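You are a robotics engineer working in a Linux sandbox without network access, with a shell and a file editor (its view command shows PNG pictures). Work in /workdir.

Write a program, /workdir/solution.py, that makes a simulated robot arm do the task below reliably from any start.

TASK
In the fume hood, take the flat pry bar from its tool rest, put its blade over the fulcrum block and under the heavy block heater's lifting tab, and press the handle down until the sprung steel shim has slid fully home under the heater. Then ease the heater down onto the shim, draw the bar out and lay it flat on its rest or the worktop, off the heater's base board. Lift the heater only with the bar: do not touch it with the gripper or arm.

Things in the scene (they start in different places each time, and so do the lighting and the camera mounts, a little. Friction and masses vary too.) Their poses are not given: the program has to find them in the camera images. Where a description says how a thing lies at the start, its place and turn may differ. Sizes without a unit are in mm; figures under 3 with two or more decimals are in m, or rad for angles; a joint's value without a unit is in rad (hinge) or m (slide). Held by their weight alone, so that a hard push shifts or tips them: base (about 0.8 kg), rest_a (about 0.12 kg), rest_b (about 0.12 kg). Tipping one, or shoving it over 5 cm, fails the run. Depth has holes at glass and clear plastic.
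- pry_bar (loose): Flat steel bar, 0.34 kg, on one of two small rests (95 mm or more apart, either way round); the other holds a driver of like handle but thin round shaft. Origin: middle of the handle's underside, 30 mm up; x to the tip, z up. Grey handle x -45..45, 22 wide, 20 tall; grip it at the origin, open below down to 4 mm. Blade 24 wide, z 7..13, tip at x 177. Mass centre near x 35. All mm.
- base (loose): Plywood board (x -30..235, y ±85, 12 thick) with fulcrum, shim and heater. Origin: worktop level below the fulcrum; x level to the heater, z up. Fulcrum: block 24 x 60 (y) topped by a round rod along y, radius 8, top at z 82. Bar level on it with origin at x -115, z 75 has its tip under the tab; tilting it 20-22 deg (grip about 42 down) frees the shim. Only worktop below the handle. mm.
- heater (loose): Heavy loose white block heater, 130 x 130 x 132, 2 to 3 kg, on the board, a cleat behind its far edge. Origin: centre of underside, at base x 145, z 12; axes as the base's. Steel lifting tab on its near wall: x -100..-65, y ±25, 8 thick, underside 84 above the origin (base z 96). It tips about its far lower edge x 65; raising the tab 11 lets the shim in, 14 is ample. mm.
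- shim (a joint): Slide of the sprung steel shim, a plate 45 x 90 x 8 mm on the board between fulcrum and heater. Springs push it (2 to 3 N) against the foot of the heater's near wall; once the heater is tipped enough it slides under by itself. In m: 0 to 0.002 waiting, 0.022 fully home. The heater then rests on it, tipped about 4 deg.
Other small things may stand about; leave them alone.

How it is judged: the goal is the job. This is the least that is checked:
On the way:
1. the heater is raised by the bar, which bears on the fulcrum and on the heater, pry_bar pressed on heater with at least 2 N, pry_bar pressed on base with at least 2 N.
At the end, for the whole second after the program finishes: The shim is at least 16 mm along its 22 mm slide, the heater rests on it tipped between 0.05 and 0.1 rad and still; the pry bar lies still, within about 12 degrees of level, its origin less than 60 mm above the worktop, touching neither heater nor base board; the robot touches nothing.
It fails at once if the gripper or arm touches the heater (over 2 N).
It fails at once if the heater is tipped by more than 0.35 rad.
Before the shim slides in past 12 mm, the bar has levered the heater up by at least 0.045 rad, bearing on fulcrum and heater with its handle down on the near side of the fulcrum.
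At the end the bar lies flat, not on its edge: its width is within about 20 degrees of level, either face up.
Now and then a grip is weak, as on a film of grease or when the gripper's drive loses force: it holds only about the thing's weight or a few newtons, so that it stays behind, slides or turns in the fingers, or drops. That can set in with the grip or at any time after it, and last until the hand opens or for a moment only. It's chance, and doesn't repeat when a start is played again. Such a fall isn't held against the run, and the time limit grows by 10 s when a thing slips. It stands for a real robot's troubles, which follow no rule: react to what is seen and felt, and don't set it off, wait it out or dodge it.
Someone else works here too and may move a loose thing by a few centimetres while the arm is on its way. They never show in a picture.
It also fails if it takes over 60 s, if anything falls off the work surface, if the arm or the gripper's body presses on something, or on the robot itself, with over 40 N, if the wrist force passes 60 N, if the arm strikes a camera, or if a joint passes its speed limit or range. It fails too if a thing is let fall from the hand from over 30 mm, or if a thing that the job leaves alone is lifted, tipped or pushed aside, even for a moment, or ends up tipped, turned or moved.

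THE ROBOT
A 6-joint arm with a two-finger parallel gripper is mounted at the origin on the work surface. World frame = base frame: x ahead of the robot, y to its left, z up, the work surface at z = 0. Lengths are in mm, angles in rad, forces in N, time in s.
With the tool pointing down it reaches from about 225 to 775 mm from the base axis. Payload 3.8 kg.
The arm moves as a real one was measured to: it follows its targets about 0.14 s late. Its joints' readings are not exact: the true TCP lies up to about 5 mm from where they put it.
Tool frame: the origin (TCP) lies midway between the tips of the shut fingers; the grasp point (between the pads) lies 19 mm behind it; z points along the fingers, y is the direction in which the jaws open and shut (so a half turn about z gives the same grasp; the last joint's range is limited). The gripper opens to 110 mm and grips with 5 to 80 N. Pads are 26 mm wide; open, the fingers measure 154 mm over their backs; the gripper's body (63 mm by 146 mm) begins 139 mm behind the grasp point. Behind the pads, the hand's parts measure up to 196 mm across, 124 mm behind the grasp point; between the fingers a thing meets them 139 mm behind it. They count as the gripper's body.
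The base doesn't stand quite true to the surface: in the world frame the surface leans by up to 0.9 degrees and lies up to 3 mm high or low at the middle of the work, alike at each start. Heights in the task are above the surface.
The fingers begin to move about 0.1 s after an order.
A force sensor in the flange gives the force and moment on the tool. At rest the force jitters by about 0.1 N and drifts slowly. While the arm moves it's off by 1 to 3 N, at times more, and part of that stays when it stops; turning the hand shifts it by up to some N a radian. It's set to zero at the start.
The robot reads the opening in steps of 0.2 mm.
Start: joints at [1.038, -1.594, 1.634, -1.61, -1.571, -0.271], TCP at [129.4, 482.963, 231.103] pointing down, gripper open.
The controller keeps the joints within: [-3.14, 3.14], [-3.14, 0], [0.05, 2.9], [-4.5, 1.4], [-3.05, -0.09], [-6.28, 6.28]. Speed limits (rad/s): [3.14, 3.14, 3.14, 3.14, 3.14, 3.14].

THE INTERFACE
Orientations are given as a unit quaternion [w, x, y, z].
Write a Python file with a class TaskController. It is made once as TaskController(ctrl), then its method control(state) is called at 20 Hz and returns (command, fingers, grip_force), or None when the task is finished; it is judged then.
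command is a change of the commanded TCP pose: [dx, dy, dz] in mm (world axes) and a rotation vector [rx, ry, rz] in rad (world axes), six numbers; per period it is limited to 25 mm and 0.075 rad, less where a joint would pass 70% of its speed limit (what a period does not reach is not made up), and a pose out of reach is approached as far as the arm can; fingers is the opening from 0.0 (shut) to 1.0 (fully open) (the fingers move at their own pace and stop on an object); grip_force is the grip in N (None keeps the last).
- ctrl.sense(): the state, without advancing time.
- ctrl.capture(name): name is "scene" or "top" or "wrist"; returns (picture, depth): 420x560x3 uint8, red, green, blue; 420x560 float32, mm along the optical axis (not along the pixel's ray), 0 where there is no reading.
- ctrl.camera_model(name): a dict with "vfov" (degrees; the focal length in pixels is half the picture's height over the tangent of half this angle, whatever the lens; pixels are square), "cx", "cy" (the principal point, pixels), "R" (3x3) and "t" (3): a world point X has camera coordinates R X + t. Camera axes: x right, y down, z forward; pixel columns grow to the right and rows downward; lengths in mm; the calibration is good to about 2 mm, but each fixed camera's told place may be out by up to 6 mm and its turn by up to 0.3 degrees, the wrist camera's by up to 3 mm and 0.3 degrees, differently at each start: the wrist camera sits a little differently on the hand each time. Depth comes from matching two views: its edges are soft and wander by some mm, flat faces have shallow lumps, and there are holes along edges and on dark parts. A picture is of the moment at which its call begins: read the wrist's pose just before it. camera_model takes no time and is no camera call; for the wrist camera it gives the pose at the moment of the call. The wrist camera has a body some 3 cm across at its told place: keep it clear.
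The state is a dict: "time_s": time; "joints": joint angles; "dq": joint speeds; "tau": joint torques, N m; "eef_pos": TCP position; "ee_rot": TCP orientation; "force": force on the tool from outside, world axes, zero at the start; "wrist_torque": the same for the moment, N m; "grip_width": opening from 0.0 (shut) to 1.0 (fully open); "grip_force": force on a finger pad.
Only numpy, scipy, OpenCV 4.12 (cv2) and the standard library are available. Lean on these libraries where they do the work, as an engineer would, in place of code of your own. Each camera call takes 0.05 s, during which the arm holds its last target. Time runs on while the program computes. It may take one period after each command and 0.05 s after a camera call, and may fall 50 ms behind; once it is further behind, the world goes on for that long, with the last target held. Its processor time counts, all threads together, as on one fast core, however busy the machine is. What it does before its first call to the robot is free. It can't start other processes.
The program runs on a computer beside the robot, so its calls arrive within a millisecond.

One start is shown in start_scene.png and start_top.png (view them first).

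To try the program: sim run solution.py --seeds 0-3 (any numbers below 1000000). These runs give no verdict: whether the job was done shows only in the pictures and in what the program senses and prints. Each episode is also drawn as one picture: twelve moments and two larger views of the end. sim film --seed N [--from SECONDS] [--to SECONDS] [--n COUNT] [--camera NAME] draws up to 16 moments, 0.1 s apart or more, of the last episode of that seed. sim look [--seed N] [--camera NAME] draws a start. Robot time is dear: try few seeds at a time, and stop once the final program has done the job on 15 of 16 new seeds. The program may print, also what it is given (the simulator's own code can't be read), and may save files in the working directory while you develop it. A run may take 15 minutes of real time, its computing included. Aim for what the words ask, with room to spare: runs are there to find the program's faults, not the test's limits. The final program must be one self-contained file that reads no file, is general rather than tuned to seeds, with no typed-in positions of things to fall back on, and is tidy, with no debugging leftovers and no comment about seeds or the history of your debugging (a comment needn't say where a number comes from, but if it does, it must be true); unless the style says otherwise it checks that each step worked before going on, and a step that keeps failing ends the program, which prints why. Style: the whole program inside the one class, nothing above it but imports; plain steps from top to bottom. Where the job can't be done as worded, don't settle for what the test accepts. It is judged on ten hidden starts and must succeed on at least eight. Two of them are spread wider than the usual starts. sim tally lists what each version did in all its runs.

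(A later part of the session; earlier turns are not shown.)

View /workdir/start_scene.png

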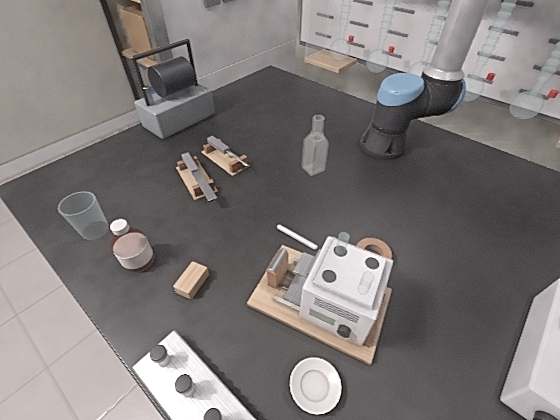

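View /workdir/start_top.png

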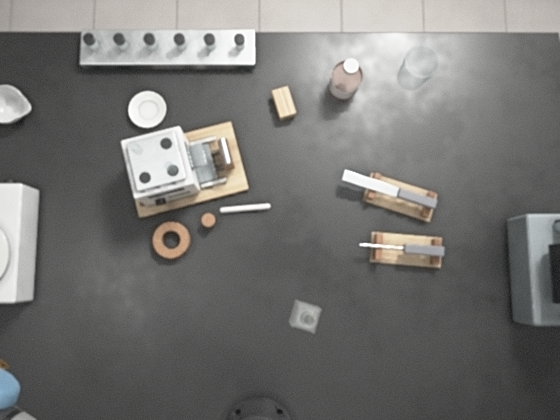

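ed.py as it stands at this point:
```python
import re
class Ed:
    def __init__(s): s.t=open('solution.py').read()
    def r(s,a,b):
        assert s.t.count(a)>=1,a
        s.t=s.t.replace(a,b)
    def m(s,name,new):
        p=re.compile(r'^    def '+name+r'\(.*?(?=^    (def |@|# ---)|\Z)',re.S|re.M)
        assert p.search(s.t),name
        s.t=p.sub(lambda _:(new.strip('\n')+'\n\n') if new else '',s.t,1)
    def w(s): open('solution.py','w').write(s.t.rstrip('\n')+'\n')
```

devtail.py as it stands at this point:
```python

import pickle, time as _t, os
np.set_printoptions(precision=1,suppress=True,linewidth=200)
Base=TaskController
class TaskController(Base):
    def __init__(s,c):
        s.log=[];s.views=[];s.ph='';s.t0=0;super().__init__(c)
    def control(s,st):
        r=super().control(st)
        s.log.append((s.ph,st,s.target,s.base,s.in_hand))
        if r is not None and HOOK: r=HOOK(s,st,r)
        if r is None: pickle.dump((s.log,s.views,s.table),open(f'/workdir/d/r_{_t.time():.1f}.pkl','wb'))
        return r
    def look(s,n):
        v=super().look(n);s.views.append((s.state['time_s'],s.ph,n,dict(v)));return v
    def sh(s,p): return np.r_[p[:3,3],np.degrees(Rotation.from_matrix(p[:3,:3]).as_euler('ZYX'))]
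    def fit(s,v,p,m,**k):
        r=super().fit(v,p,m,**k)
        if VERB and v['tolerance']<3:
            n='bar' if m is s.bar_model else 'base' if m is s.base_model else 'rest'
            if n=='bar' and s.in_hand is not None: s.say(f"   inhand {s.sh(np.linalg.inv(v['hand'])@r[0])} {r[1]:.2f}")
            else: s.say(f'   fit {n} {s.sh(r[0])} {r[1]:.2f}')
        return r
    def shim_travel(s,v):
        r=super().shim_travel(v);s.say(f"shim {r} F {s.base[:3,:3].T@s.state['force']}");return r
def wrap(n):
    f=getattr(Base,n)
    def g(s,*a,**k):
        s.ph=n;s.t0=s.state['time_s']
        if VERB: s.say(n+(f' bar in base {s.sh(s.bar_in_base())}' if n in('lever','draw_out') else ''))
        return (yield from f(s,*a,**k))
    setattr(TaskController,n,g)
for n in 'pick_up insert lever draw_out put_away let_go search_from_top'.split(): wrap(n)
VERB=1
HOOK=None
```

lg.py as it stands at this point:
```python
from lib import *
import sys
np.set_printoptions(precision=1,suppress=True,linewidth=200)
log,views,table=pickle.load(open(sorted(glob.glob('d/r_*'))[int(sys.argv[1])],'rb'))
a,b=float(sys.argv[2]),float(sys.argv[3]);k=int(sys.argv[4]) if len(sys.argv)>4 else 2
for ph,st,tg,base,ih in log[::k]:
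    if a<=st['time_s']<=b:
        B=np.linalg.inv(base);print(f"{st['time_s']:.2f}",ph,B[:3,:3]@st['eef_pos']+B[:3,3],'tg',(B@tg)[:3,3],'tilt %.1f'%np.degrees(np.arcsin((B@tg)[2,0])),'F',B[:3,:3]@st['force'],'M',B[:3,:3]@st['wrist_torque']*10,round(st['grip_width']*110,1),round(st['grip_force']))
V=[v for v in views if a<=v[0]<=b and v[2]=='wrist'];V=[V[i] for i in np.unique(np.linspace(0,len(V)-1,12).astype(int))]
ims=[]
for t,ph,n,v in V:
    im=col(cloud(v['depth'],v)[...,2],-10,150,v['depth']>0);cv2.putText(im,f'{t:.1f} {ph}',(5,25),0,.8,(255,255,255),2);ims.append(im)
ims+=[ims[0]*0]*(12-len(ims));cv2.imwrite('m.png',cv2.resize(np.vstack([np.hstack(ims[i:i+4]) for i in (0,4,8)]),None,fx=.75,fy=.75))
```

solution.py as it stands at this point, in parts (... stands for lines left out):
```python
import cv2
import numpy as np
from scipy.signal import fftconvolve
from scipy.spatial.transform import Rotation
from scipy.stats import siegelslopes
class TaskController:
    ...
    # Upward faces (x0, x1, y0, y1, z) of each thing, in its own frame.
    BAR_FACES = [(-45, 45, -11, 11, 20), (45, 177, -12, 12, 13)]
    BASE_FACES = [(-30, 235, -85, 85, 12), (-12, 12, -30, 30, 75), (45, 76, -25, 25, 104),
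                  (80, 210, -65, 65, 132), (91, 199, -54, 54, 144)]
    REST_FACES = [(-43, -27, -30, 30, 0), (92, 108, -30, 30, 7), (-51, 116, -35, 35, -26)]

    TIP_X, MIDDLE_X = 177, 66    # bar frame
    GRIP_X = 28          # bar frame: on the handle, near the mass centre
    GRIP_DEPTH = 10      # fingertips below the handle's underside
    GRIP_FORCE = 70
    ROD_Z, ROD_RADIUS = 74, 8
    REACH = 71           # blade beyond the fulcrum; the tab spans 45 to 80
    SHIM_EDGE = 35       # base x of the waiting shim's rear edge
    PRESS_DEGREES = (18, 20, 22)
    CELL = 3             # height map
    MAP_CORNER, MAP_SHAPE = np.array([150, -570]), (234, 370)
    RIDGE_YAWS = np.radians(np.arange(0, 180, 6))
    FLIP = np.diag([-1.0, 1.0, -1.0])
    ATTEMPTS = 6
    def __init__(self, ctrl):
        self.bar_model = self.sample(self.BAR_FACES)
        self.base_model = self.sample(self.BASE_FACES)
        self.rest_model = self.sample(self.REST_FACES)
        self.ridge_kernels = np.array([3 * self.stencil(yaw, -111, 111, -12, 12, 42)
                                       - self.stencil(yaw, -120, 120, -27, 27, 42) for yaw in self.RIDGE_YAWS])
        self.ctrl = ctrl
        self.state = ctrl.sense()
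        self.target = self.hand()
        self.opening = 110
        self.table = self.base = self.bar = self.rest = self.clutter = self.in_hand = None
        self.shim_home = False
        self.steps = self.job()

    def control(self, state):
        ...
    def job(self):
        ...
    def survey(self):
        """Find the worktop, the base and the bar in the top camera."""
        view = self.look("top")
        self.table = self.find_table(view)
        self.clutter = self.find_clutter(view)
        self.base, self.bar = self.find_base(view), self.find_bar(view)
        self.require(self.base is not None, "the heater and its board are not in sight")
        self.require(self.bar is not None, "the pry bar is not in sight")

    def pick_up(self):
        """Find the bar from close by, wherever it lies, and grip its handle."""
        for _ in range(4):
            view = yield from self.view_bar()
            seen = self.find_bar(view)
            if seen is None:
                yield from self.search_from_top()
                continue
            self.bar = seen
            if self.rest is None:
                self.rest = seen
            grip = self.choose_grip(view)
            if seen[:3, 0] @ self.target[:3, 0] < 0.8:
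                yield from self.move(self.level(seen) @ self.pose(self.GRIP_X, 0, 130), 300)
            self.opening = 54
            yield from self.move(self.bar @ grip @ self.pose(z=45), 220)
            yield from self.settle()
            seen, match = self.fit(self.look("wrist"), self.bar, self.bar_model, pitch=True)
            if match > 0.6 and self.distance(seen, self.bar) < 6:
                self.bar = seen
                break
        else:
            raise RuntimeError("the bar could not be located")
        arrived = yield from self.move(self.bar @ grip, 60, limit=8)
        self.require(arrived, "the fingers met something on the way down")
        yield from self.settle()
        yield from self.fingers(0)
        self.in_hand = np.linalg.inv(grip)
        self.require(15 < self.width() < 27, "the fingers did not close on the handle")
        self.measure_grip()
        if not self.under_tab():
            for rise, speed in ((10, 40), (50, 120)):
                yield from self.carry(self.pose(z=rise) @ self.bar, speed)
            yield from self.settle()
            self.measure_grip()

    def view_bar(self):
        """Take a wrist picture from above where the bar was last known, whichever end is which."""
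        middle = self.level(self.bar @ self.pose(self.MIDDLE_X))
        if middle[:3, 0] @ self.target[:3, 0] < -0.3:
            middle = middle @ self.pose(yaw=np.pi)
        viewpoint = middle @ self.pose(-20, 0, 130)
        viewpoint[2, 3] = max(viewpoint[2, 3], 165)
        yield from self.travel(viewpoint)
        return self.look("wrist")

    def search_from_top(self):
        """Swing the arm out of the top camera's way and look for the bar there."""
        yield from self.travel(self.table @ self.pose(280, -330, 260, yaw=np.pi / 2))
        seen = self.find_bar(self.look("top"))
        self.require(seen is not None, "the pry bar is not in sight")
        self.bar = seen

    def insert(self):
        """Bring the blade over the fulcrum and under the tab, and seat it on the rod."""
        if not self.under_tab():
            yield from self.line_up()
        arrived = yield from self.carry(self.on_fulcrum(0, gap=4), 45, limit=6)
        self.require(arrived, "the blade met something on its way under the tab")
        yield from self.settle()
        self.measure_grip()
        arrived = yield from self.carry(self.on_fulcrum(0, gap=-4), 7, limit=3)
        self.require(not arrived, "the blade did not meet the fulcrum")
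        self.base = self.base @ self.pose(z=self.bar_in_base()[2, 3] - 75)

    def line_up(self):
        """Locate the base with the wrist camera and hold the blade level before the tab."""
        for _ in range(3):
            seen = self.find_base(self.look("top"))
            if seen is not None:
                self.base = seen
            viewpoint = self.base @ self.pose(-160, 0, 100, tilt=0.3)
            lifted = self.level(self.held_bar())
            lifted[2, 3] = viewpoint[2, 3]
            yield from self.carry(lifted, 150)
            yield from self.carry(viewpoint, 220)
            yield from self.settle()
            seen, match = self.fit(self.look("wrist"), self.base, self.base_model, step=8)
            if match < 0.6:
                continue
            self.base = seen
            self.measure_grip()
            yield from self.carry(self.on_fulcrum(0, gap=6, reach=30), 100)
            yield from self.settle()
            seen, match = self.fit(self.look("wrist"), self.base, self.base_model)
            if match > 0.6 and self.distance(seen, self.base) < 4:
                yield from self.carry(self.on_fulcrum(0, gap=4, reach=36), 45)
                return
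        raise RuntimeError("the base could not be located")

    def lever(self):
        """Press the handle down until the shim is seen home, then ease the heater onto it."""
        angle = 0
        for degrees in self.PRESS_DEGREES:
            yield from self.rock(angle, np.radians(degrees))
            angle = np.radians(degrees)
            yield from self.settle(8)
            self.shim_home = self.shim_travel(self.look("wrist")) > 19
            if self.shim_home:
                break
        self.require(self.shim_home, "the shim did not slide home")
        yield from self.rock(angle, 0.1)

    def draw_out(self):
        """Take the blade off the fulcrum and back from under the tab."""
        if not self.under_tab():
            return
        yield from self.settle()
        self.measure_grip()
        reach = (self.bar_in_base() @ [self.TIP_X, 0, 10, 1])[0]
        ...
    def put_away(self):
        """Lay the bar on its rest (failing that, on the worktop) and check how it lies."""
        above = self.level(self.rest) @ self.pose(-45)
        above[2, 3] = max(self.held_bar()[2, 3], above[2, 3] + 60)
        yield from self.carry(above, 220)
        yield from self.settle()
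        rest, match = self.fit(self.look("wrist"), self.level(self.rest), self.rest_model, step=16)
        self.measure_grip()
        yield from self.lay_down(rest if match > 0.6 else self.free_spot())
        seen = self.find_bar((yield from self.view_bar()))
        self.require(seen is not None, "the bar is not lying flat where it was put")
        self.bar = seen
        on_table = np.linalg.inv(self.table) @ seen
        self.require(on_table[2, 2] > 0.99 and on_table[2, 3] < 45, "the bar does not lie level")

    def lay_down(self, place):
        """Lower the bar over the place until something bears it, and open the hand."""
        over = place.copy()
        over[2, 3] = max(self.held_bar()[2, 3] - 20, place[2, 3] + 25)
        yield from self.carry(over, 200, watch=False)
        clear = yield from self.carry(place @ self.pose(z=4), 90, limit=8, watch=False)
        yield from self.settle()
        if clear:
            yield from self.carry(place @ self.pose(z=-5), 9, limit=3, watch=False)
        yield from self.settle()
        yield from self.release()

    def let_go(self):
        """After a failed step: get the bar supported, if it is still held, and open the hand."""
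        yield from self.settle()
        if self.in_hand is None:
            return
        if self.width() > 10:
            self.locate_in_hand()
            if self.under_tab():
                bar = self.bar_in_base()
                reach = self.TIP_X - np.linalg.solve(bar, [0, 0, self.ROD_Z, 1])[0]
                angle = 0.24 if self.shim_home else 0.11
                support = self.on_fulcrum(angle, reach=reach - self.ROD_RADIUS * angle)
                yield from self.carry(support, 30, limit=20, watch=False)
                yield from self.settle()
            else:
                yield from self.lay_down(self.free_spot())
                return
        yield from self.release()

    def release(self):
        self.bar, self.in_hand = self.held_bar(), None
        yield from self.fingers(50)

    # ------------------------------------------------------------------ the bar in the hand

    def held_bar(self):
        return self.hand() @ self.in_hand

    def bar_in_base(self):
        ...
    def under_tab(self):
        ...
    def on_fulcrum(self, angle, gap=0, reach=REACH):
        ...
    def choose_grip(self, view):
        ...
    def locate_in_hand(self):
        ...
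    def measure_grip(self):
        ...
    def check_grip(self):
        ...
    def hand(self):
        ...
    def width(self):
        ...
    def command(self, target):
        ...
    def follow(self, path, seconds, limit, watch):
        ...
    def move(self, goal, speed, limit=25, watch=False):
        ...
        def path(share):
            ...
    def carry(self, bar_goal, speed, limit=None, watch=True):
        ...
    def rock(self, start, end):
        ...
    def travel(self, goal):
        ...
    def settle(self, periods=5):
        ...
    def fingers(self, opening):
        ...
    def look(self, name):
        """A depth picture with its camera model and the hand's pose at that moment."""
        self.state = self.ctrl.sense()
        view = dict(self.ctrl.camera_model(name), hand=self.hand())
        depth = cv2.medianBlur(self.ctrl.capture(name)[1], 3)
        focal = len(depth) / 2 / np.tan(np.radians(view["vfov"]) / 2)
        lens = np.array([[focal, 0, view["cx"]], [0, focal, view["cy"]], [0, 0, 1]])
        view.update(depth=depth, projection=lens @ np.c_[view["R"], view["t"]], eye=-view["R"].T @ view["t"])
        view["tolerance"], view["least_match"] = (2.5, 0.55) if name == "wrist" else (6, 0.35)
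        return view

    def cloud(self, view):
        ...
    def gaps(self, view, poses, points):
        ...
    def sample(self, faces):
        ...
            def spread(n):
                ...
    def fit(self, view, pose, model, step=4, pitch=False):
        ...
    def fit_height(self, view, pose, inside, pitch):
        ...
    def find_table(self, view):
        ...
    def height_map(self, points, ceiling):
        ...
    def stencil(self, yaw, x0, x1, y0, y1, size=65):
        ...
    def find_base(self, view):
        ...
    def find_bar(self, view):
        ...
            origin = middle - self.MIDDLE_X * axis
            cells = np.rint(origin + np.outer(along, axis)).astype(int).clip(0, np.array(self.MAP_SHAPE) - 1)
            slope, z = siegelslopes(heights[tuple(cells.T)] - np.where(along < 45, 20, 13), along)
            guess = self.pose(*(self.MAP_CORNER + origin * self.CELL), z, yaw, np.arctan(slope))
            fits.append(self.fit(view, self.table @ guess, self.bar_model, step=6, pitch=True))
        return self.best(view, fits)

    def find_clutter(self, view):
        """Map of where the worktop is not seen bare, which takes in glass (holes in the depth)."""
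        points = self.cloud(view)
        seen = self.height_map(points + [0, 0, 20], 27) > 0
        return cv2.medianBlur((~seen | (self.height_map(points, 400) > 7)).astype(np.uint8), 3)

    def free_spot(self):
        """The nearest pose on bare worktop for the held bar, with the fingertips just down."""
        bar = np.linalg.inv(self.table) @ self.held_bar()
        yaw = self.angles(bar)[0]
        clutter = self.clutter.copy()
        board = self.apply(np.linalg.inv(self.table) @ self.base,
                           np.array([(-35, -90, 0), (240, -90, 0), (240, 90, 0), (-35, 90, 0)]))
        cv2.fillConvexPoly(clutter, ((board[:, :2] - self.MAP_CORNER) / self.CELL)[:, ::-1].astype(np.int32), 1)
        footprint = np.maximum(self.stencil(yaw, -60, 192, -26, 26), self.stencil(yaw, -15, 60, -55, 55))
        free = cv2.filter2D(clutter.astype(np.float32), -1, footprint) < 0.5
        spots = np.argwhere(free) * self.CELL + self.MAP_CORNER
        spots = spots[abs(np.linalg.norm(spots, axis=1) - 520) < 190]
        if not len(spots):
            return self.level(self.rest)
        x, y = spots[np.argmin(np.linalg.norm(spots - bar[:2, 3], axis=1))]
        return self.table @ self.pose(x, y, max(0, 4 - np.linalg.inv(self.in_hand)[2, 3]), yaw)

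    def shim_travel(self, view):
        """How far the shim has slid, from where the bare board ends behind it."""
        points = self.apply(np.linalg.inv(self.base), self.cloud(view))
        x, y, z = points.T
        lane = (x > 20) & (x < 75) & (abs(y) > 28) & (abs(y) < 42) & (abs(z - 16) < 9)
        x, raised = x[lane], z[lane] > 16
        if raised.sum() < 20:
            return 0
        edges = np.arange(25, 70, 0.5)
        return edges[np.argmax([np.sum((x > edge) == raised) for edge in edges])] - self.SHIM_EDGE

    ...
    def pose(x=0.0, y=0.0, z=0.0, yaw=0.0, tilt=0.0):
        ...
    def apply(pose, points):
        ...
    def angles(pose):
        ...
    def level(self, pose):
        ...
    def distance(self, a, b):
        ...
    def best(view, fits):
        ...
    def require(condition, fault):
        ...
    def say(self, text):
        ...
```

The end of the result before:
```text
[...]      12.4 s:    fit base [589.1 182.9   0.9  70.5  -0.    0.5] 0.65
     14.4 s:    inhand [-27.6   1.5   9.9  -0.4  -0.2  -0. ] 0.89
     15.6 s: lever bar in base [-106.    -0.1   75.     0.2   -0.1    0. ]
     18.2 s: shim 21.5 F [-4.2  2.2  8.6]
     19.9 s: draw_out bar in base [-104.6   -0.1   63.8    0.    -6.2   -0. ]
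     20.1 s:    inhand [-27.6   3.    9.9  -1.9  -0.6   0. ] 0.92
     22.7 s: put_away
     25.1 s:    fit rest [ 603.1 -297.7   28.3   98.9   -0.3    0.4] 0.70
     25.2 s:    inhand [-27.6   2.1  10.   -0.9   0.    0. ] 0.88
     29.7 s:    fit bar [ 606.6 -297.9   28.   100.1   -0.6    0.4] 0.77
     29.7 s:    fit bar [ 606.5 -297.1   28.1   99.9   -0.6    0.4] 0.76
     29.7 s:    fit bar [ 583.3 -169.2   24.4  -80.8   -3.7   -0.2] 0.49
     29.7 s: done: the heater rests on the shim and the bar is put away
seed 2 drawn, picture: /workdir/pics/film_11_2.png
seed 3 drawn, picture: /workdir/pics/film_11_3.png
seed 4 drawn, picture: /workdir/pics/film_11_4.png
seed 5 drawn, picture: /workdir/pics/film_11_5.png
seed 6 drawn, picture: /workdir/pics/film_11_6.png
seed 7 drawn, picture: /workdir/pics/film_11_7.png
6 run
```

```bash
cd /workdir; rm d/r_*; python3 - <<'E'
from ed import *
e=Ed()
e.r("GRIP_X = 28 ","GRIP_X = 31 ")
e.r("self.target = self.hand()\n        self.opening","self.home = self.target = self.hand()\n        self.opening")
e.m('pick_up','''
    def pick_up(self):
        """Grip the handle, wherever the bar lies, and lift it unless it is already under the tab."""
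        grip = yield from self.approach_bar()
        arrived = yield from self.move(self.bar @ grip @ self.pose(z=5), 70, limit=8)
        self.require(arrived, "the fingers met something on the way down")
        yield from self.move(self.bar @ grip, 20, limit=5)
        yield from self.settle(3)
        yield from self.fingers(0)
        self.in_hand = np.linalg.inv(grip)
        self.require(15 < self.width() < 27, "the fingers did not close on the handle")
        self.require(self.locate_in_hand(), "the bar is not seen in the fingers")
        if self.under_tab():
            return
        self.bar = self.held_bar()
        x, y, _ = self.tip_in_base()
        back = max(0, x - 25) if abs(y) < 100 else 0
        yield from self.carry(self.pose(z=8) @ self.bar @ self.pose(-back), 40)
        yield from self.settle(3)
        self.measure_grip()
        yield from self.carry(self.pose(z=45) @ self.bar @ self.pose(-back), 120)

    def approach_bar(self):
        """Bring the open fingers just above the handle; returns the grip to take."""
        for _ in range(4):
            view = yield from self.view_bar()
            seen = self.find_bar(view)
            if seen is None:
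                yield from self.travel(self.home)
                seen = self.find_bar(self.look("top"))
                self.require(seen is not None, "the pry bar is not in sight")
                self.bar = seen
                continue
            self.bar = seen
            if self.rest is None:
                self.rest = seen
            self.clutter |= self.height_map(self.cloud(view), 152) > 8
            grip = self.choose_grip(view)
            if seen[:3, 0] @ self.target[:3, 0] < 0.8:
                yield from self.move(self.level(seen) @ self.pose(self.GRIP_X, 0, 130), 300)
            self.opening = 54
            yield from self.move(self.bar @ grip @ self.pose(z=45), 220)
            yield from self.settle()
            view = self.look("wrist")
            seen = self.best(view, [self.fit(view, self.bar, self.bar_model, pitch=True)])
            if seen is not None and self.distance(seen, self.bar) < 8:
                self.bar = seen
                return grip
        raise RuntimeError("the bar could not be located from close by")
''')
e.m('search_from_top','')
e.r('''        yield from self.travel(viewpoint)
        return self.look("wrist")
''','''        yield from self.travel(viewpoint)
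        view = self.look("wrist")
        heights = self.apply(np.linalg.inv(self.table), self.cloud(view)[::20])[:, 2]
        self.table = self.table @ self.pose(z=np.median(heights[abs(heights) < 10]))
        return view
''')
e.m('insert','''
    def insert(self):
        """Bring the blade over the fulcrum and under the tab, and seat it on the rod."""
        if not self.under_tab():
            yield from self.line_up()
        arrived = yield from self.carry(self.on_fulcrum(0, gap=4), 45, limit=7)
        self.require(arrived, "the blade met something on its way under the tab")
        yield from self.settle()
        self.require(self.locate_base(), "the base moved as the blade went in")
        self.measure_grip()
        self.require(self.under_tab(), "the tip is not under the tab")
        yield from self.carry(self.on_fulcrum(0), 20)
''')
e.m('line_up','''
    def line_up(self):
        """Locate the base with the wrist camera and hold the blade level before the tab."""
        for _ in range(3):
            seen = self.find_base(self.look("top"))
            if seen is not None:
                self.base = seen
            viewpoint = self.base @ self.pose(-160, 0, 100, tilt=0.3)
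            if self.held_bar()[2, 3] < viewpoint[2, 3] - 35:
                yield from self.carry(self.pose(z=viewpoint[2, 3] - 25 - self.held_bar()[2, 3]) @ self.held_bar(), 150)
            yield from self.carry(viewpoint, 220)
            yield from self.settle()
            self.measure_grip()
            if not self.locate_base(step=12, within=80):
                continue
            yield from self.carry(self.on_fulcrum(0, gap=5, reach=28), 100)
            yield from self.settle()
            if self.locate_base():
                self.measure_grip()
                return
        raise RuntimeError("the base could not be located")

    def locate_base(self, step=4, within=10):
        """Refine the base's pose with the wrist camera; False if it is not about where it was."""
        view = self.look("wrist")
        seen = self.best(view, [self.fit(view, self.base, self.base_model, step)])
        if seen is None or self.distance(seen, self.base) > within:
            return False
        self.base = seen
        return True
''')
e.m('lever','''
    def lever(self):
        """Press the handle down until the shim is seen home, then ease the heater onto it."""
        angle = 0
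        for degrees in self.PRESS_DEGREES:
            yield from self.rock(angle, np.radians(degrees))
            angle = np.radians(degrees)
            yield from self.settle(8)
            if self.shim_is_home():
                break
        yield from self.rock(angle, 0.1)
        yield from self.settle()
        self.shim_home = self.shim_is_home()
        self.require(self.shim_home, "the shim is not home under the heater")
''')
e.r('''        yield from self.settle()
        self.measure_grip()
        reach = (self.bar_in_base() @ [self.TIP_X, 0, 10, 1])[0]
        yield from self.carry(self.on_fulcrum(0.03, gap=7, reach=reach), 50)
''','''        self.measure_grip()
        yield from self.carry(self.on_fulcrum(0.03, gap=7, reach=self.tip_in_base()[0]), 50)
''')
e.r('''        rest, match = self.fit(self.look("wrist"), self.level(self.rest), self.rest_model, step=16)
        self.measure_grip()
        yield from self.lay_down(rest if match > 0.6 else self.free_spot())
''','''        self.measure_grip()
        view = self.look("wrist")
        rest = self.best(view, [self.fit(view, self.level(self.rest), self.rest_model, step) for step in (4, 16)])
        yield from self.lay_down(self.free_spot() if rest is None else rest)
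''')
e.m('lay_down','''
    def lay_down(self, place):
        """Lower the bar over the place until something bears it, and open the hand."""
        over = place.copy()
        over[2, 3] = self.held_bar()[2, 3]
        if np.linalg.norm(over[:2, 3] - self.held_bar()[:2, 3]) > 10:
            yield from self.carry(over, 200, watch=False)
        clear = True
        if over[2, 3] > place[2, 3] + 10:
            clear = yield from self.carry(place @ self.pose(z=6), 90, limit=8, watch=False)
            yield from self.settle(4)
        if clear:
            yield from self.carry(place @ self.pose(z=-4), 12, limit=3, watch=False)
        yield from self.settle(3)
        yield from self.release()
''')
e.m('let_go','''
    def let_go(self):
        """After a failed step: get the bar supported, if it is still held, and open the hand."""
        yield from self.settle(3)
        if self.in_hand is None:
            return
        if self.width() < 10:
            yield from self.release()
            return
        self.locate_in_hand()
        if self.under_tab():
            angle = 0.24 if self.shim_home else 0.11
            back = np.linalg.solve(self.bar_in_base(), [0, 0, self.ROD_Z, 1])[0]
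            support = self.on_fulcrum(angle, reach=self.TIP_X - back - self.ROD_RADIUS * angle)
            yield from self.carry(support, 30, limit=20, watch=False)
            yield from self.settle()
            yield from self.release()
        elif np.linalg.norm(self.held_bar()[:2, 3] - self.bar[:2, 3]) < 25 and not self.shim_home:
            yield from self.lay_down(self.bar)
        else:
            self.limit_lean()
            yield from self.lay_down(self.free_spot())
''')
e.m('under_tab','''
    def tip_in_base(self):
        return (self.bar_in_base() @ [self.TIP_X, 0, 10, 1])[:3]

    def under_tab(self):
        x, y, z = self.tip_in_base()
        return 50 < x < 90 and abs(y) < 25 and 70 < z < 118

    def limit_lean(self):
        """Leave it to the worktop, not the hand, to level a bar that hangs steeply."""
        tilt = np.arcsin(self.in_hand[2, 0])
        self.in_hand = self.pose(z=19, tilt=np.clip(tilt, -0.35, 0.35) - tilt) @ self.pose(z=-19) @ self.in_hand
''')
e.r('''    def shim_travel(self, view):
        """How far the shim has slid, from where the bare board ends behind it."""
        points = self.apply(np.linalg.inv(self.base), self.cloud(view))
        x, y, z = points.T
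''','''    def shim_is_home(self):
        return self.shim_travel(self.look("wrist")) > 18

    def shim_travel(self, view):
        """How far the shim has slid, from where the bare board ends behind it."""
        x, y, z = self.apply(np.linalg.inv(self.base), self.cloud(view)).T
''')
e.r('(2.5, 0.55)','(2.5, 0.45)')
e.m('find_clutter','''
    def find_clutter(self, view):
        """Map of where the worktop is not bare, with a margin round tall things and glass (holes)."""
        points = self.cloud(view)
        heights = self.height_map(points, 400)
        unseen = self.height_map(points + [0, 0, 20], 400) == 0
        tall = cv2.medianBlur((unseen | (heights > 110)).astype(np.uint8), 7)
        margin = cv2.dilate(tall, cv2.getStructuringElement(cv2.MORPH_ELLIPSE, (31, 31)))
        return (margin | cv2.medianBlur((heights > 7).astype(np.uint8), 3)) > 0
''')
e.r("clutter = self.clutter.copy()","clutter = self.clutter.astype(np.uint8)")
e.r("max(0, 4 - np.linalg.inv(self.in_hand)[2, 3])","max(0, 3 - np.linalg.inv(self.in_hand)[2, 3])")
e.w()
t=open('devtail.py').read()
t=t.replace("s.views.append((s.state['time_s'],s.ph,n,dict(v)))","s.views.append((s.state['time_s'],s.ph,n,dict(v,depth=(v['depth']*20).astype('u2'))))")
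t=t.replace("pickle.dump((s.log,s.views,s.table),open(f'/workdir/d/r_{_t.time():.1f}.pkl','wb'))","fn=f'/workdir/d/r_{_t.time():.2f}.pkl';print(fn);pickle.dump((s.log,s.views[-90:],s.table),open(fn,'wb'))")
t=t.replace(" search_from_top"," rock line_up lay_down")
t=t.replace("        if VERB: s.say(n+(","        if VERB and n!='rock': s.say(n+(")
t=t.replace("if VERB and v['tolerance']<3:","if VERB>1 and v['tolerance']<3:")
t=t.replace("    def shim_travel","""    def best(s,v,f):
        r=Base.best(v,f)
        if VERB: s.say(f"   {'top' if v['tolerance']>3 else 'wrist'} {None if r is None else s.sh(r)} {[round(float(x[1]),2) for x in f]}")
        return r
    def locate_in_hand(s):
        r=super().locate_in_hand();s.say(f'   inhand {r} {s.sh(s.in_hand)} w {s.width():.1f}');return r
    def shim_travel""")
open('devtail.py','w').write(t)
t=open('lg.py').read().replace("sorted(glob.glob('d/r_*'))[int(sys.argv[1])]","glob.glob(f'd/r_*{sys.argv[1]}*')[0]").replace("cloud(v['depth'],v)","cloud(v['depth']/20,v)")
open('lg.py','w').write(t)
E
cat > inj.py <<'E'
def HOOK(s,st,r):
    if not hasattr(s,'inj'):
        for i,c in enumerate(CASES):
            try: os.mkdir(f'/workdir/d/case{i}');break
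            except FileExistsError: pass
        s.inj=c;s.ti=None;print('INJECT',c)
    ph,dt,kind=s.inj;t=st['time_s']
    if s.ti is None and s.ph==ph and t-s.t0>dt: s.ti=t;s.say('*** inject')
    if s.ti is not None and s.ti>0:
        if s.opening>0: s.ti=-1
        elif kind=='drop' and t-s.ti<.45: return r[0],30/110,r[2]
        elif kind=='blip' and t-s.ti<.09: return r[0],24/110,5
        elif kind=='weak': return r[0],0,5
    return r
E
cat > ri.sh <<'E'
rm -rf d/case*; (cat solution.py devtail.py inj.py; echo "CASES=$2") > devi.py; sim run devi.py --seeds $1
E
bash ri.sh 8-13 "[('line_up',.5,'drop'),('line_up',1.6,'drop'),('line_up',3.8,'drop'),('rock',1.2,'weak'),('draw_out',1.0,'drop'),('put_away',1.6,'drop')]"
```

```text
seed 8: stopped at 33.42 s: the program stopped with an error, or used up its computing time (33.42 s, 0.62 s of it while the program computed)
  peaks (forces smoothed over 0.04 s; joint_speed as a share of its limit): {'wrist_N': 7.02, 'joint_speed': 0.39}
  printed:
    Traceback (most recent call last):
      File "/workdir/devi.py", line 652, in control
        r=super().control(st)
      File "/workdir/devi.py", line 53, in control
        command = next(self.steps, None)
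      File "/workdir/devi.py", line 65, in job
        yield from self.insert()
      File "/workdir/devi.py", line 680, in g
        return (yield from f(s,*a,**k))
                ^^^^^^^^^^^^^^^^^^^^^^
      File "/workdir/devi.py", line 150, in insert
        yield from self.line_up()
      File "/workdir/devi.py", line 680, in g
        return (yield from f(s,*a,**k))
                ^^^^^^^^^^^^^^^^^^^^^^
      File "/workdir/devi.py", line 171, in line_up
        if not self.locate_base(step=12, within=80):
               ~~~~~~~~~~~~~~~~^^^^^^^^^^^^^^^^^^^^
      File "/workdir/devi.py", line 183, in locate_base
        seen = self.best(view, [self.fit(view, self.base, self.base_model, step)])
                                ~~~~~~~~^^^^^^^^^^^^^^^^^^^^^^^^^^^^^^^^^^^^^^^^
    TypeError: TaskController.fit() takes 4 positional arguments but 5 were given
      0.0 s:    top [448.3 100.9   0.4  94.3  -0.3   0.6] [0.31, 0.24, 0.59, 0.29]
      0.0 s:    top [ 554.8 -427.    26.    67.    -0.9    0.7] [0.57, 0.52]
      0.0 s: pick_up
    INJECT ('line_up', 0.5, 'drop')
      3.9 s:    wrist [ 556.7 -420.1   25.6   68.9   -0.4    0.6] [0.78, 0.78, 0.6]
      5.1 s:    wrist [ 555.1 -421.    26.4   67.8   -0.3    0.7] [0.81]
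      7.2 s:    inhand True [-30.2   1.4  10.2  -0.5  -0.    0. ] w 19.4
      8.7 s: insert
      8.7 s: line_up
      8.7 s:    top [449.6 101.8   2.5  94.8  -0.3   0.6] [0.3, 0.25, 0.58, 0.3]
      9.3 s: *** inject
      9.6 s: the bar slipped in the fingers
      9.6 s: let_go
      9.8 s:    inhand False [-30.6   1.4  10.3  -0.5   0.    0. ] w 29.9
      9.8 s: lay_down
     13.2 s: pick_up
     14.8 s:    wrist [ 530.3 -328.7   -3.9   47.4   -0.2    0.6] [0.0, 0.79, 0.58]
     16.1 s:    wrist [ 529.5 -327.7   -3.    47.4   -0.2    0.6] [0.82]
     18.1 s:    inhand True [ 2.5  0.9 -8.3 -0.9  0.3 -0. ] w 18.9
     19.7 s: insert
     19.7 s: line_up
     19.7 s:    top [448.9 103.    1.3  94.8  -0.3   0.6] [0.3, 0.24, 0.62, 0.3]
     20.6 s: the bar slipped in the fingers
     20.6 s: let_go
     20.8 s:    inhand True [ -3.    1.4 -13.   -1.1  19.3  -0.4] w 12.9
     20.8 s: lay_down
     24.1 s: pick_up
     25.9 s:    wrist [ 529.3 -328.8   -3.5   47.4    0.     0.6] [0.79, 0.79, 0.64]
     27.1 s:    wrist [ 529.2 -328.1   -3.    47.7   -0.1    0.6] [0.81]
     29.1 s:    inhand True [-12.5  -0.   -8.3  -0.    0.1  -0. ] w 15.7
     30.6 s: insert
     30.6 s: line_up
     30.6 s:    top [450.3 103.8   1.   95.3  -0.3   0.6] [0.3, 0.28, 0.58, 0.29]
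seed 9: stopped at 11.13 s: the program stopped with an error, or used up its computing time (11.13 s, 0.38 s of it while the program computed)
  peaks (forces smoothed over 0.04 s; joint_speed as a share of its limit): {'wrist_N': 5.04, 'joint_speed': 0.44}
  printed:
    Traceback (most recent call last):
      File "/workdir/devi.py", line 652, in control
        r=super().control(st)
      File "/workdir/devi.py", line 53, in control
        command = next(self.steps, None)
      File "/workdir/devi.py", line 65, in job
        yield from self.insert()
      File "/workdir/devi.py", line 680, in g
        return (yield from f(s,*a,**k))
                ^^^^^^^^^^^^^^^^^^^^^^
      File "/workdir/devi.py", line 150, in insert
        yield from self.line_up()
      File "/workdir/devi.py", line 680, in g
        return (yield from f(s,*a,**k))
                ^^^^^^^^^^^^^^^^^^^^^^
      File "/workdir/devi.py", line 171, in line_up
        if not self.locate_base(step=12, within=80):
               ~~~~~~~~~~~~~~~~^^^^^^^^^^^^^^^^^^^^
      File "/workdir/devi.py", line 183, in locate_base
        seen = self.best(view, [self.fit(view, self.base, self.base_model, step)])
                                ~~~~~~~~^^^^^^^^^^^^^^^^^^^^^^^^^^^^^^^^^^^^^^^^
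    TypeError: TaskController.fit() takes 4 positional arguments but 5 were given
      0.0 s:    top [627.6 117.   -2.9 105.7  -0.4   0.5] [0.31, 0.28, 0.53, 0.3]
      0.0 s:    top [ 464.7 -376.4   26.    84.    -0.7    0.6] [0.54, 0.48]
      0.0 s: pick_up
    INJECT ('rock', 1.2, 'weak')
      3.6 s:    wrist [ 464.1 -373.9   28.1   84.5   -0.7    0.6] [0.78, 0.78, 0.49]
      4.8 s:    wrist [ 462.4 -373.8   28.3   83.4   -0.7    0.6] [0.8]
      6.8 s:    inhand True [-32.4  -0.1  10.5  -0.4   0.2  -0. ] w 17.9
      8.3 s: insert
      8.3 s: line_up
      8.3 s:    top [625.6 115.6  -2.6 104.1  -0.4   0.5] [0.3, 0.27, 0.6, 0.31]
seed 10: stopped at 10.29 s: the program stopped with an error, or used up its computing time (10.29 s, 0.39 s of it while the program computed)
  peaks (forces smoothed over 0.04 s; joint_speed as a share of its limit): {'wrist_N': 5.42, 'joint_speed': 0.42}
  printed:
    Traceback (most recent call last):
      File "/workdir/devi.py", line 652, in control
        r=super().control(st)
      File "/workdir/devi.py", line 53, in control
        command = next(self.steps, None)
      File "/workdir/devi.py", line 65, in job
        yield from self.insert()
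      File "/workdir/devi.py", line 680, in g
        return (yield from f(s,*a,**k))
                ^^^^^^^^^^^^^^^^^^^^^^
      File "/workdir/devi.py", line 150, in insert
        yield from self.line_up()
      File "/workdir/devi.py", line 680, in g
        return (yield from f(s,*a,**k))
                ^^^^^^^^^^^^^^^^^^^^^^
      File "/workdir/devi.py", line 171, in line_up
        if not self.locate_base(step=12, within=80):
               ~~~~~~~~~~~~~~~~^^^^^^^^^^^^^^^^^^^^
      File "/workdir/devi.py", line 183, in locate_base
        seen = self.best(view, [self.fit(view, self.base, self.base_model, step)])
                                ~~~~~~~~^^^^^^^^^^^^^^^^^^^^^^^^^^^^^^^^^^^^^^^^
    TypeError: TaskController.fit() takes 4 positional arguments but 5 were given
      0.0 s:    top [576.1  75.9  -2.3  83.9  -0.4   0.7] [0.28, 0.56, 0.29, 0.28]
      0.0 s:    top [ 466.8 -300.1   27.1   79.2   -0.6    0.8] [0.47, 0.43]
      0.0 s: pick_up
    INJECT ('line_up', 3.8, 'drop')
      3.5 s:    wrist [ 465.  -302.4   26.4   77.3   -0.4    0.8] [0.75, 0.74, 0.47]
      4.6 s:    wrist [ 464.7 -302.3   26.6   77.    -0.4    0.8] [0.82]
      6.7 s:    inhand True [-31.    3.5  10.1  -0.4   0.1   0. ] w 19.4
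      8.2 s: insert
      8.2 s: line_up
      8.2 s:    top [576.6  78.4  -3.6  85.1  -0.4   0.7] [0.26, 0.54, 0.25, 0.31]
seed 11: stopped at 27.41 s: the program stopped with an error, or used up its computing time (27.41 s, 0.56 s of it while the program computed)
  peaks (forces smoothed over 0.04 s; joint_speed as a share of its limit): {'wrist_N': 32.76, 'joint_speed': 0.43}
  printed:
    Traceback (most recent call last):
      File "/workdir/devi.py", line 652, in control
        r=super().control(st)
      File "/workdir/devi.py", line 53, in control
        command = next(self.steps, None)
      File "/workdir/devi.py", line 65, in job
        yield from self.insert()
      File "/workdir/devi.py", line 680, in g
        return (yield from f(s,*a,**k))
                ^^^^^^^^^^^^^^^^^^^^^^
      File "/workdir/devi.py", line 150, in insert
        yield from self.line_up()
      File "/workdir/devi.py", line 680, in g
        return (yield from f(s,*a,**k))
                ^^^^^^^^^^^^^^^^^^^^^^
      File "/workdir/devi.py", line 171, in line_up
        if not self.locate_base(step=12, within=80):
               ~~~~~~~~~~~~~~~~^^^^^^^^^^^^^^^^^^^^
      File "/workdir/devi.py", line 183, in locate_base
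        seen = self.best(view, [self.fit(view, self.base, self.base_model, step)])
                                ~~~~~~~~^^^^^^^^^^^^^^^^^^^^^^^^^^^^^^^^^^^^^^^^
    TypeError: TaskController.fit() takes 4 positional arguments but 5 were given
      0.0 s:    top [461.8 114.6   3.4  73.4   0.    0.8] [0.23, 0.54, 0.24, 0.23]
      0.0 s:    top [ 468.5 -388.    31.6   77.1    0.1    0.8] [0.51, 0.47]
      0.0 s: pick_up
    INJECT ('line_up', 1.6, 'drop')
      3.7 s:    wrist [ 476.4 -387.5   27.1   77.6   -0.5    0.8] [0.74, 0.75, 0.55]
      4.7 s:    wrist [ 477.1 -388.2   27.    77.9   -0.5    0.8] [0.83]
      6.8 s:    inhand True [-30.1   0.3  10.2  -0.9   0.1   0. ] w 21.2
      7.5 s: the bar slipped in the fingers
      7.5 s: let_go
      7.7 s:    inhand True [-30.7   0.7   2.3  -0.9   0.1   0. ] w 21.2
      7.7 s: lay_down
      9.0 s: pick_up
     10.4 s:    wrist [ 480.7 -387.6   26.9   78.2   -0.5    0.8] [0.77, 0.78, 0.4]
     11.6 s:    wrist [ 479.3 -388.2   27.    77.5   -0.4    0.8] [0.81]
     13.6 s:    inhand True [-30.7   0.6  10.1  -1.2   0.    0. ] w 17.7
     15.1 s: insert
     15.1 s: line_up
     15.1 s:    top [459.5 113.4   4.2  73.6   0.    0.8] [0.25, 0.58, 0.2, 0.27]
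     16.7 s: *** inject
     16.9 s: the bar slipped in the fingers
     16.9 s: let_go
     17.1 s:    inhand False [-31.1   0.4  10.   -1.   -0.1   0. ] w 29.9
     17.1 s: lay_down
     19.2 s: pick_up
     20.6 s:    wrist [ 433.8 -162.6   -1.5   73.4   -0.4    0.8] [0.0, 0.81, 0.58]
     21.9 s:    wrist [ 434.3 -162.8   -1.6   73.9   -0.5    0.8] [0.82]
     23.9 s:    inhand True [-31.4  -0.2  -4.2  -1.2   0.2  -0. ] w 17.1
     25.4 s: insert
     25.4 s: line_up
     25.4 s:    top [455.  116.7   3.3  71.6   0.1   0.8] [0.23, 0.5, 0.23, 0.27]
seed 12: stopped at 11.17 s: the program stopped with an error, or used up its computing time (11.17 s, 0.42 s of it while the program computed)
  peaks (forces smoothed over 0.04 s; joint_speed as a share of its limit): {'wrist_N': 3.98, 'joint_speed': 0.4}
  printed:
    Traceback (most recent call last):
      File "/workdir/devi.py", line 652, in control
        r=super().control(st)
      File "/workdir/devi.py", line 53, in control
        command = next(self.steps, None)
      File "/workdir/devi.py", line 65, in job
        yield from self.insert()
      File "/workdir/devi.py", line 680, in g
        return (yield from f(s,*a,**k))
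                ^^^^^^^^^^^^^^^^^^^^^^
      File "/workdir/devi.py", line 150, in insert
        yield from self.line_up()
      File "/workdir/devi.py", line 680, in g
        return (yield from f(s,*a,**k))
                ^^^^^^^^^^^^^^^^^^^^^^
      File "/workdir/devi.py", line 171, in line_up
        if not self.locate_base(step=12, within=80):
               ~~~~~~~~~~~~~~~~^^^^^^^^^^^^^^^^^^^^
      File "/workdir/devi.py", line 183, in locate_base
        seen = self.best(view, [self.fit(view, self.base, self.base_model, step)])
                                ~~~~~~~~^^^^^^^^^^^^^^^^^^^^^^^^^^^^^^^^^^^^^^^^
    TypeError: TaskController.fit() takes 4 positional arguments but 5 were given
      0.0 s:    top [552.6 232.6  -0.3 105.9  -0.6   0.4] [0.35, 0.27, 0.59, 0.14]
      0.0 s:    top [ 574.2 -286.    27.1   93.6   -0.3    0.4] [0.47, 0.41]
      0.0 s: pick_up
    INJECT ('draw_out', 1.0, 'drop')
      3.6 s:    wrist [ 575.8 -293.9   29.1   92.3   -0.5    0.5] [0.7, 0.71, 0.42]
      4.7 s:    wrist [ 576.1 -295.3   29.1   93.4   -0.6    0.5] [0.78]
      6.8 s:    inhand True [-30.5   0.4  10.1  -0.4   0.   -0. ] w 19.4
      8.4 s: insert
      8.4 s: line_up
      8.4 s:    top [554.4 233.2  -0.5 106.2  -0.6   0.3] [0.34, 0.25, 0.66, 0.2]
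seed 13: stopped at 11.56 s: the program stopped with an error, or used up its computing time (11.56 s, 0.46 s of it while the program computed)
  peaks (forces smoothed over 0.04 s; joint_speed as a share of its limit): {'wrist_N': 5.5, 'joint_speed': 0.46}
  printed:
    Traceback (most recent call last):
      File "/workdir/devi.py", line 652, in control
        r=super().control(st)
      File "/workdir/devi.py", line 53, in control
        command = next(self.steps, None)
      File "/workdir/devi.py", line 65, in job
        yield from self.insert()
      File "/workdir/devi.py", line 680, in g
        return (yield from f(s,*a,**k))
                ^^^^^^^^^^^^^^^^^^^^^^
      File "/workdir/devi.py", line 150, in insert
        yield from self.line_up()
      File "/workdir/devi.py", line 680, in g
        return (yield from f(s,*a,**k))
                ^^^^^^^^^^^^^^^^^^^^^^
      File "/workdir/devi.py", line 171, in line_up
        if not self.locate_base(step=12, within=80):
               ~~~~~~~~~~~~~~~~^^^^^^^^^^^^^^^^^^^^
      File "/workdir/devi.py", line 183, in locate_base
        seen = self.best(view, [self.fit(view, self.base, self.base_model, step)])
                                ~~~~~~~~^^^^^^^^^^^^^^^^^^^^^^^^^^^^^^^^^^^^^^^^
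    TypeError: TaskController.fit() takes 4 positional arguments but 5 were given
      0.0 s:    top [562.5 170.6   0.6  84.7  -0.2   0.5] [0.27, 0.62, 0.28, 0.27]
      0.0 s:    top [ 473.6 -278.4   22.7  -97.7   -5.6   -1. ] [0.41, 0.42]
      0.0 s: pick_up
    INJECT ('put_away', 1.6, 'drop')
      3.7 s:    wrist [ 452.  -407.5   28.8   80.7   -0.7    0.5] [0.44, 0.74, 0.45]
      4.9 s:    wrist [ 451.2 -407.9   29.1   81.1   -0.6    0.5] [0.81]
      7.0 s:    inhand True [-30.4  -0.5  10.2  -0.6   0.1  -0. ] w 19.4
      8.5 s: insert
      8.5 s: line_up
      8.5 s:    top [566.3 169.1   0.6  85.2  -0.2   0.5] [0.24, 0.56, 0.3, 0.26]
seed 8 drawn, picture: /workdir/pics/film_17_8.png
seed 9 drawn, picture: /workdir/pics/film_17_9.png
seed 10 drawn, picture: /workdir/pics/film_17_10.png
seed 11 drawn, picture: /workdir/pics/film_17_11.png
seed 12 drawn, picture: /workdir/pics/film_17_12.png
seed 13 drawn, picture: /workdir/pics/film_17_13.png
6 run
```

```bash
cd /workdir; sim film --seed 8 --from 9 --to 22 --n 12 --camera wrist; sim film --seed 11 --from 16.5 --to 24 --n 12
```

```text
picture: /workdir/pics/part_0_8.png
picture: /workdir/pics/part_1_11.png
```

View /workdir/pics/part_0_8.png

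View /workdir/pics/part_1_11.png

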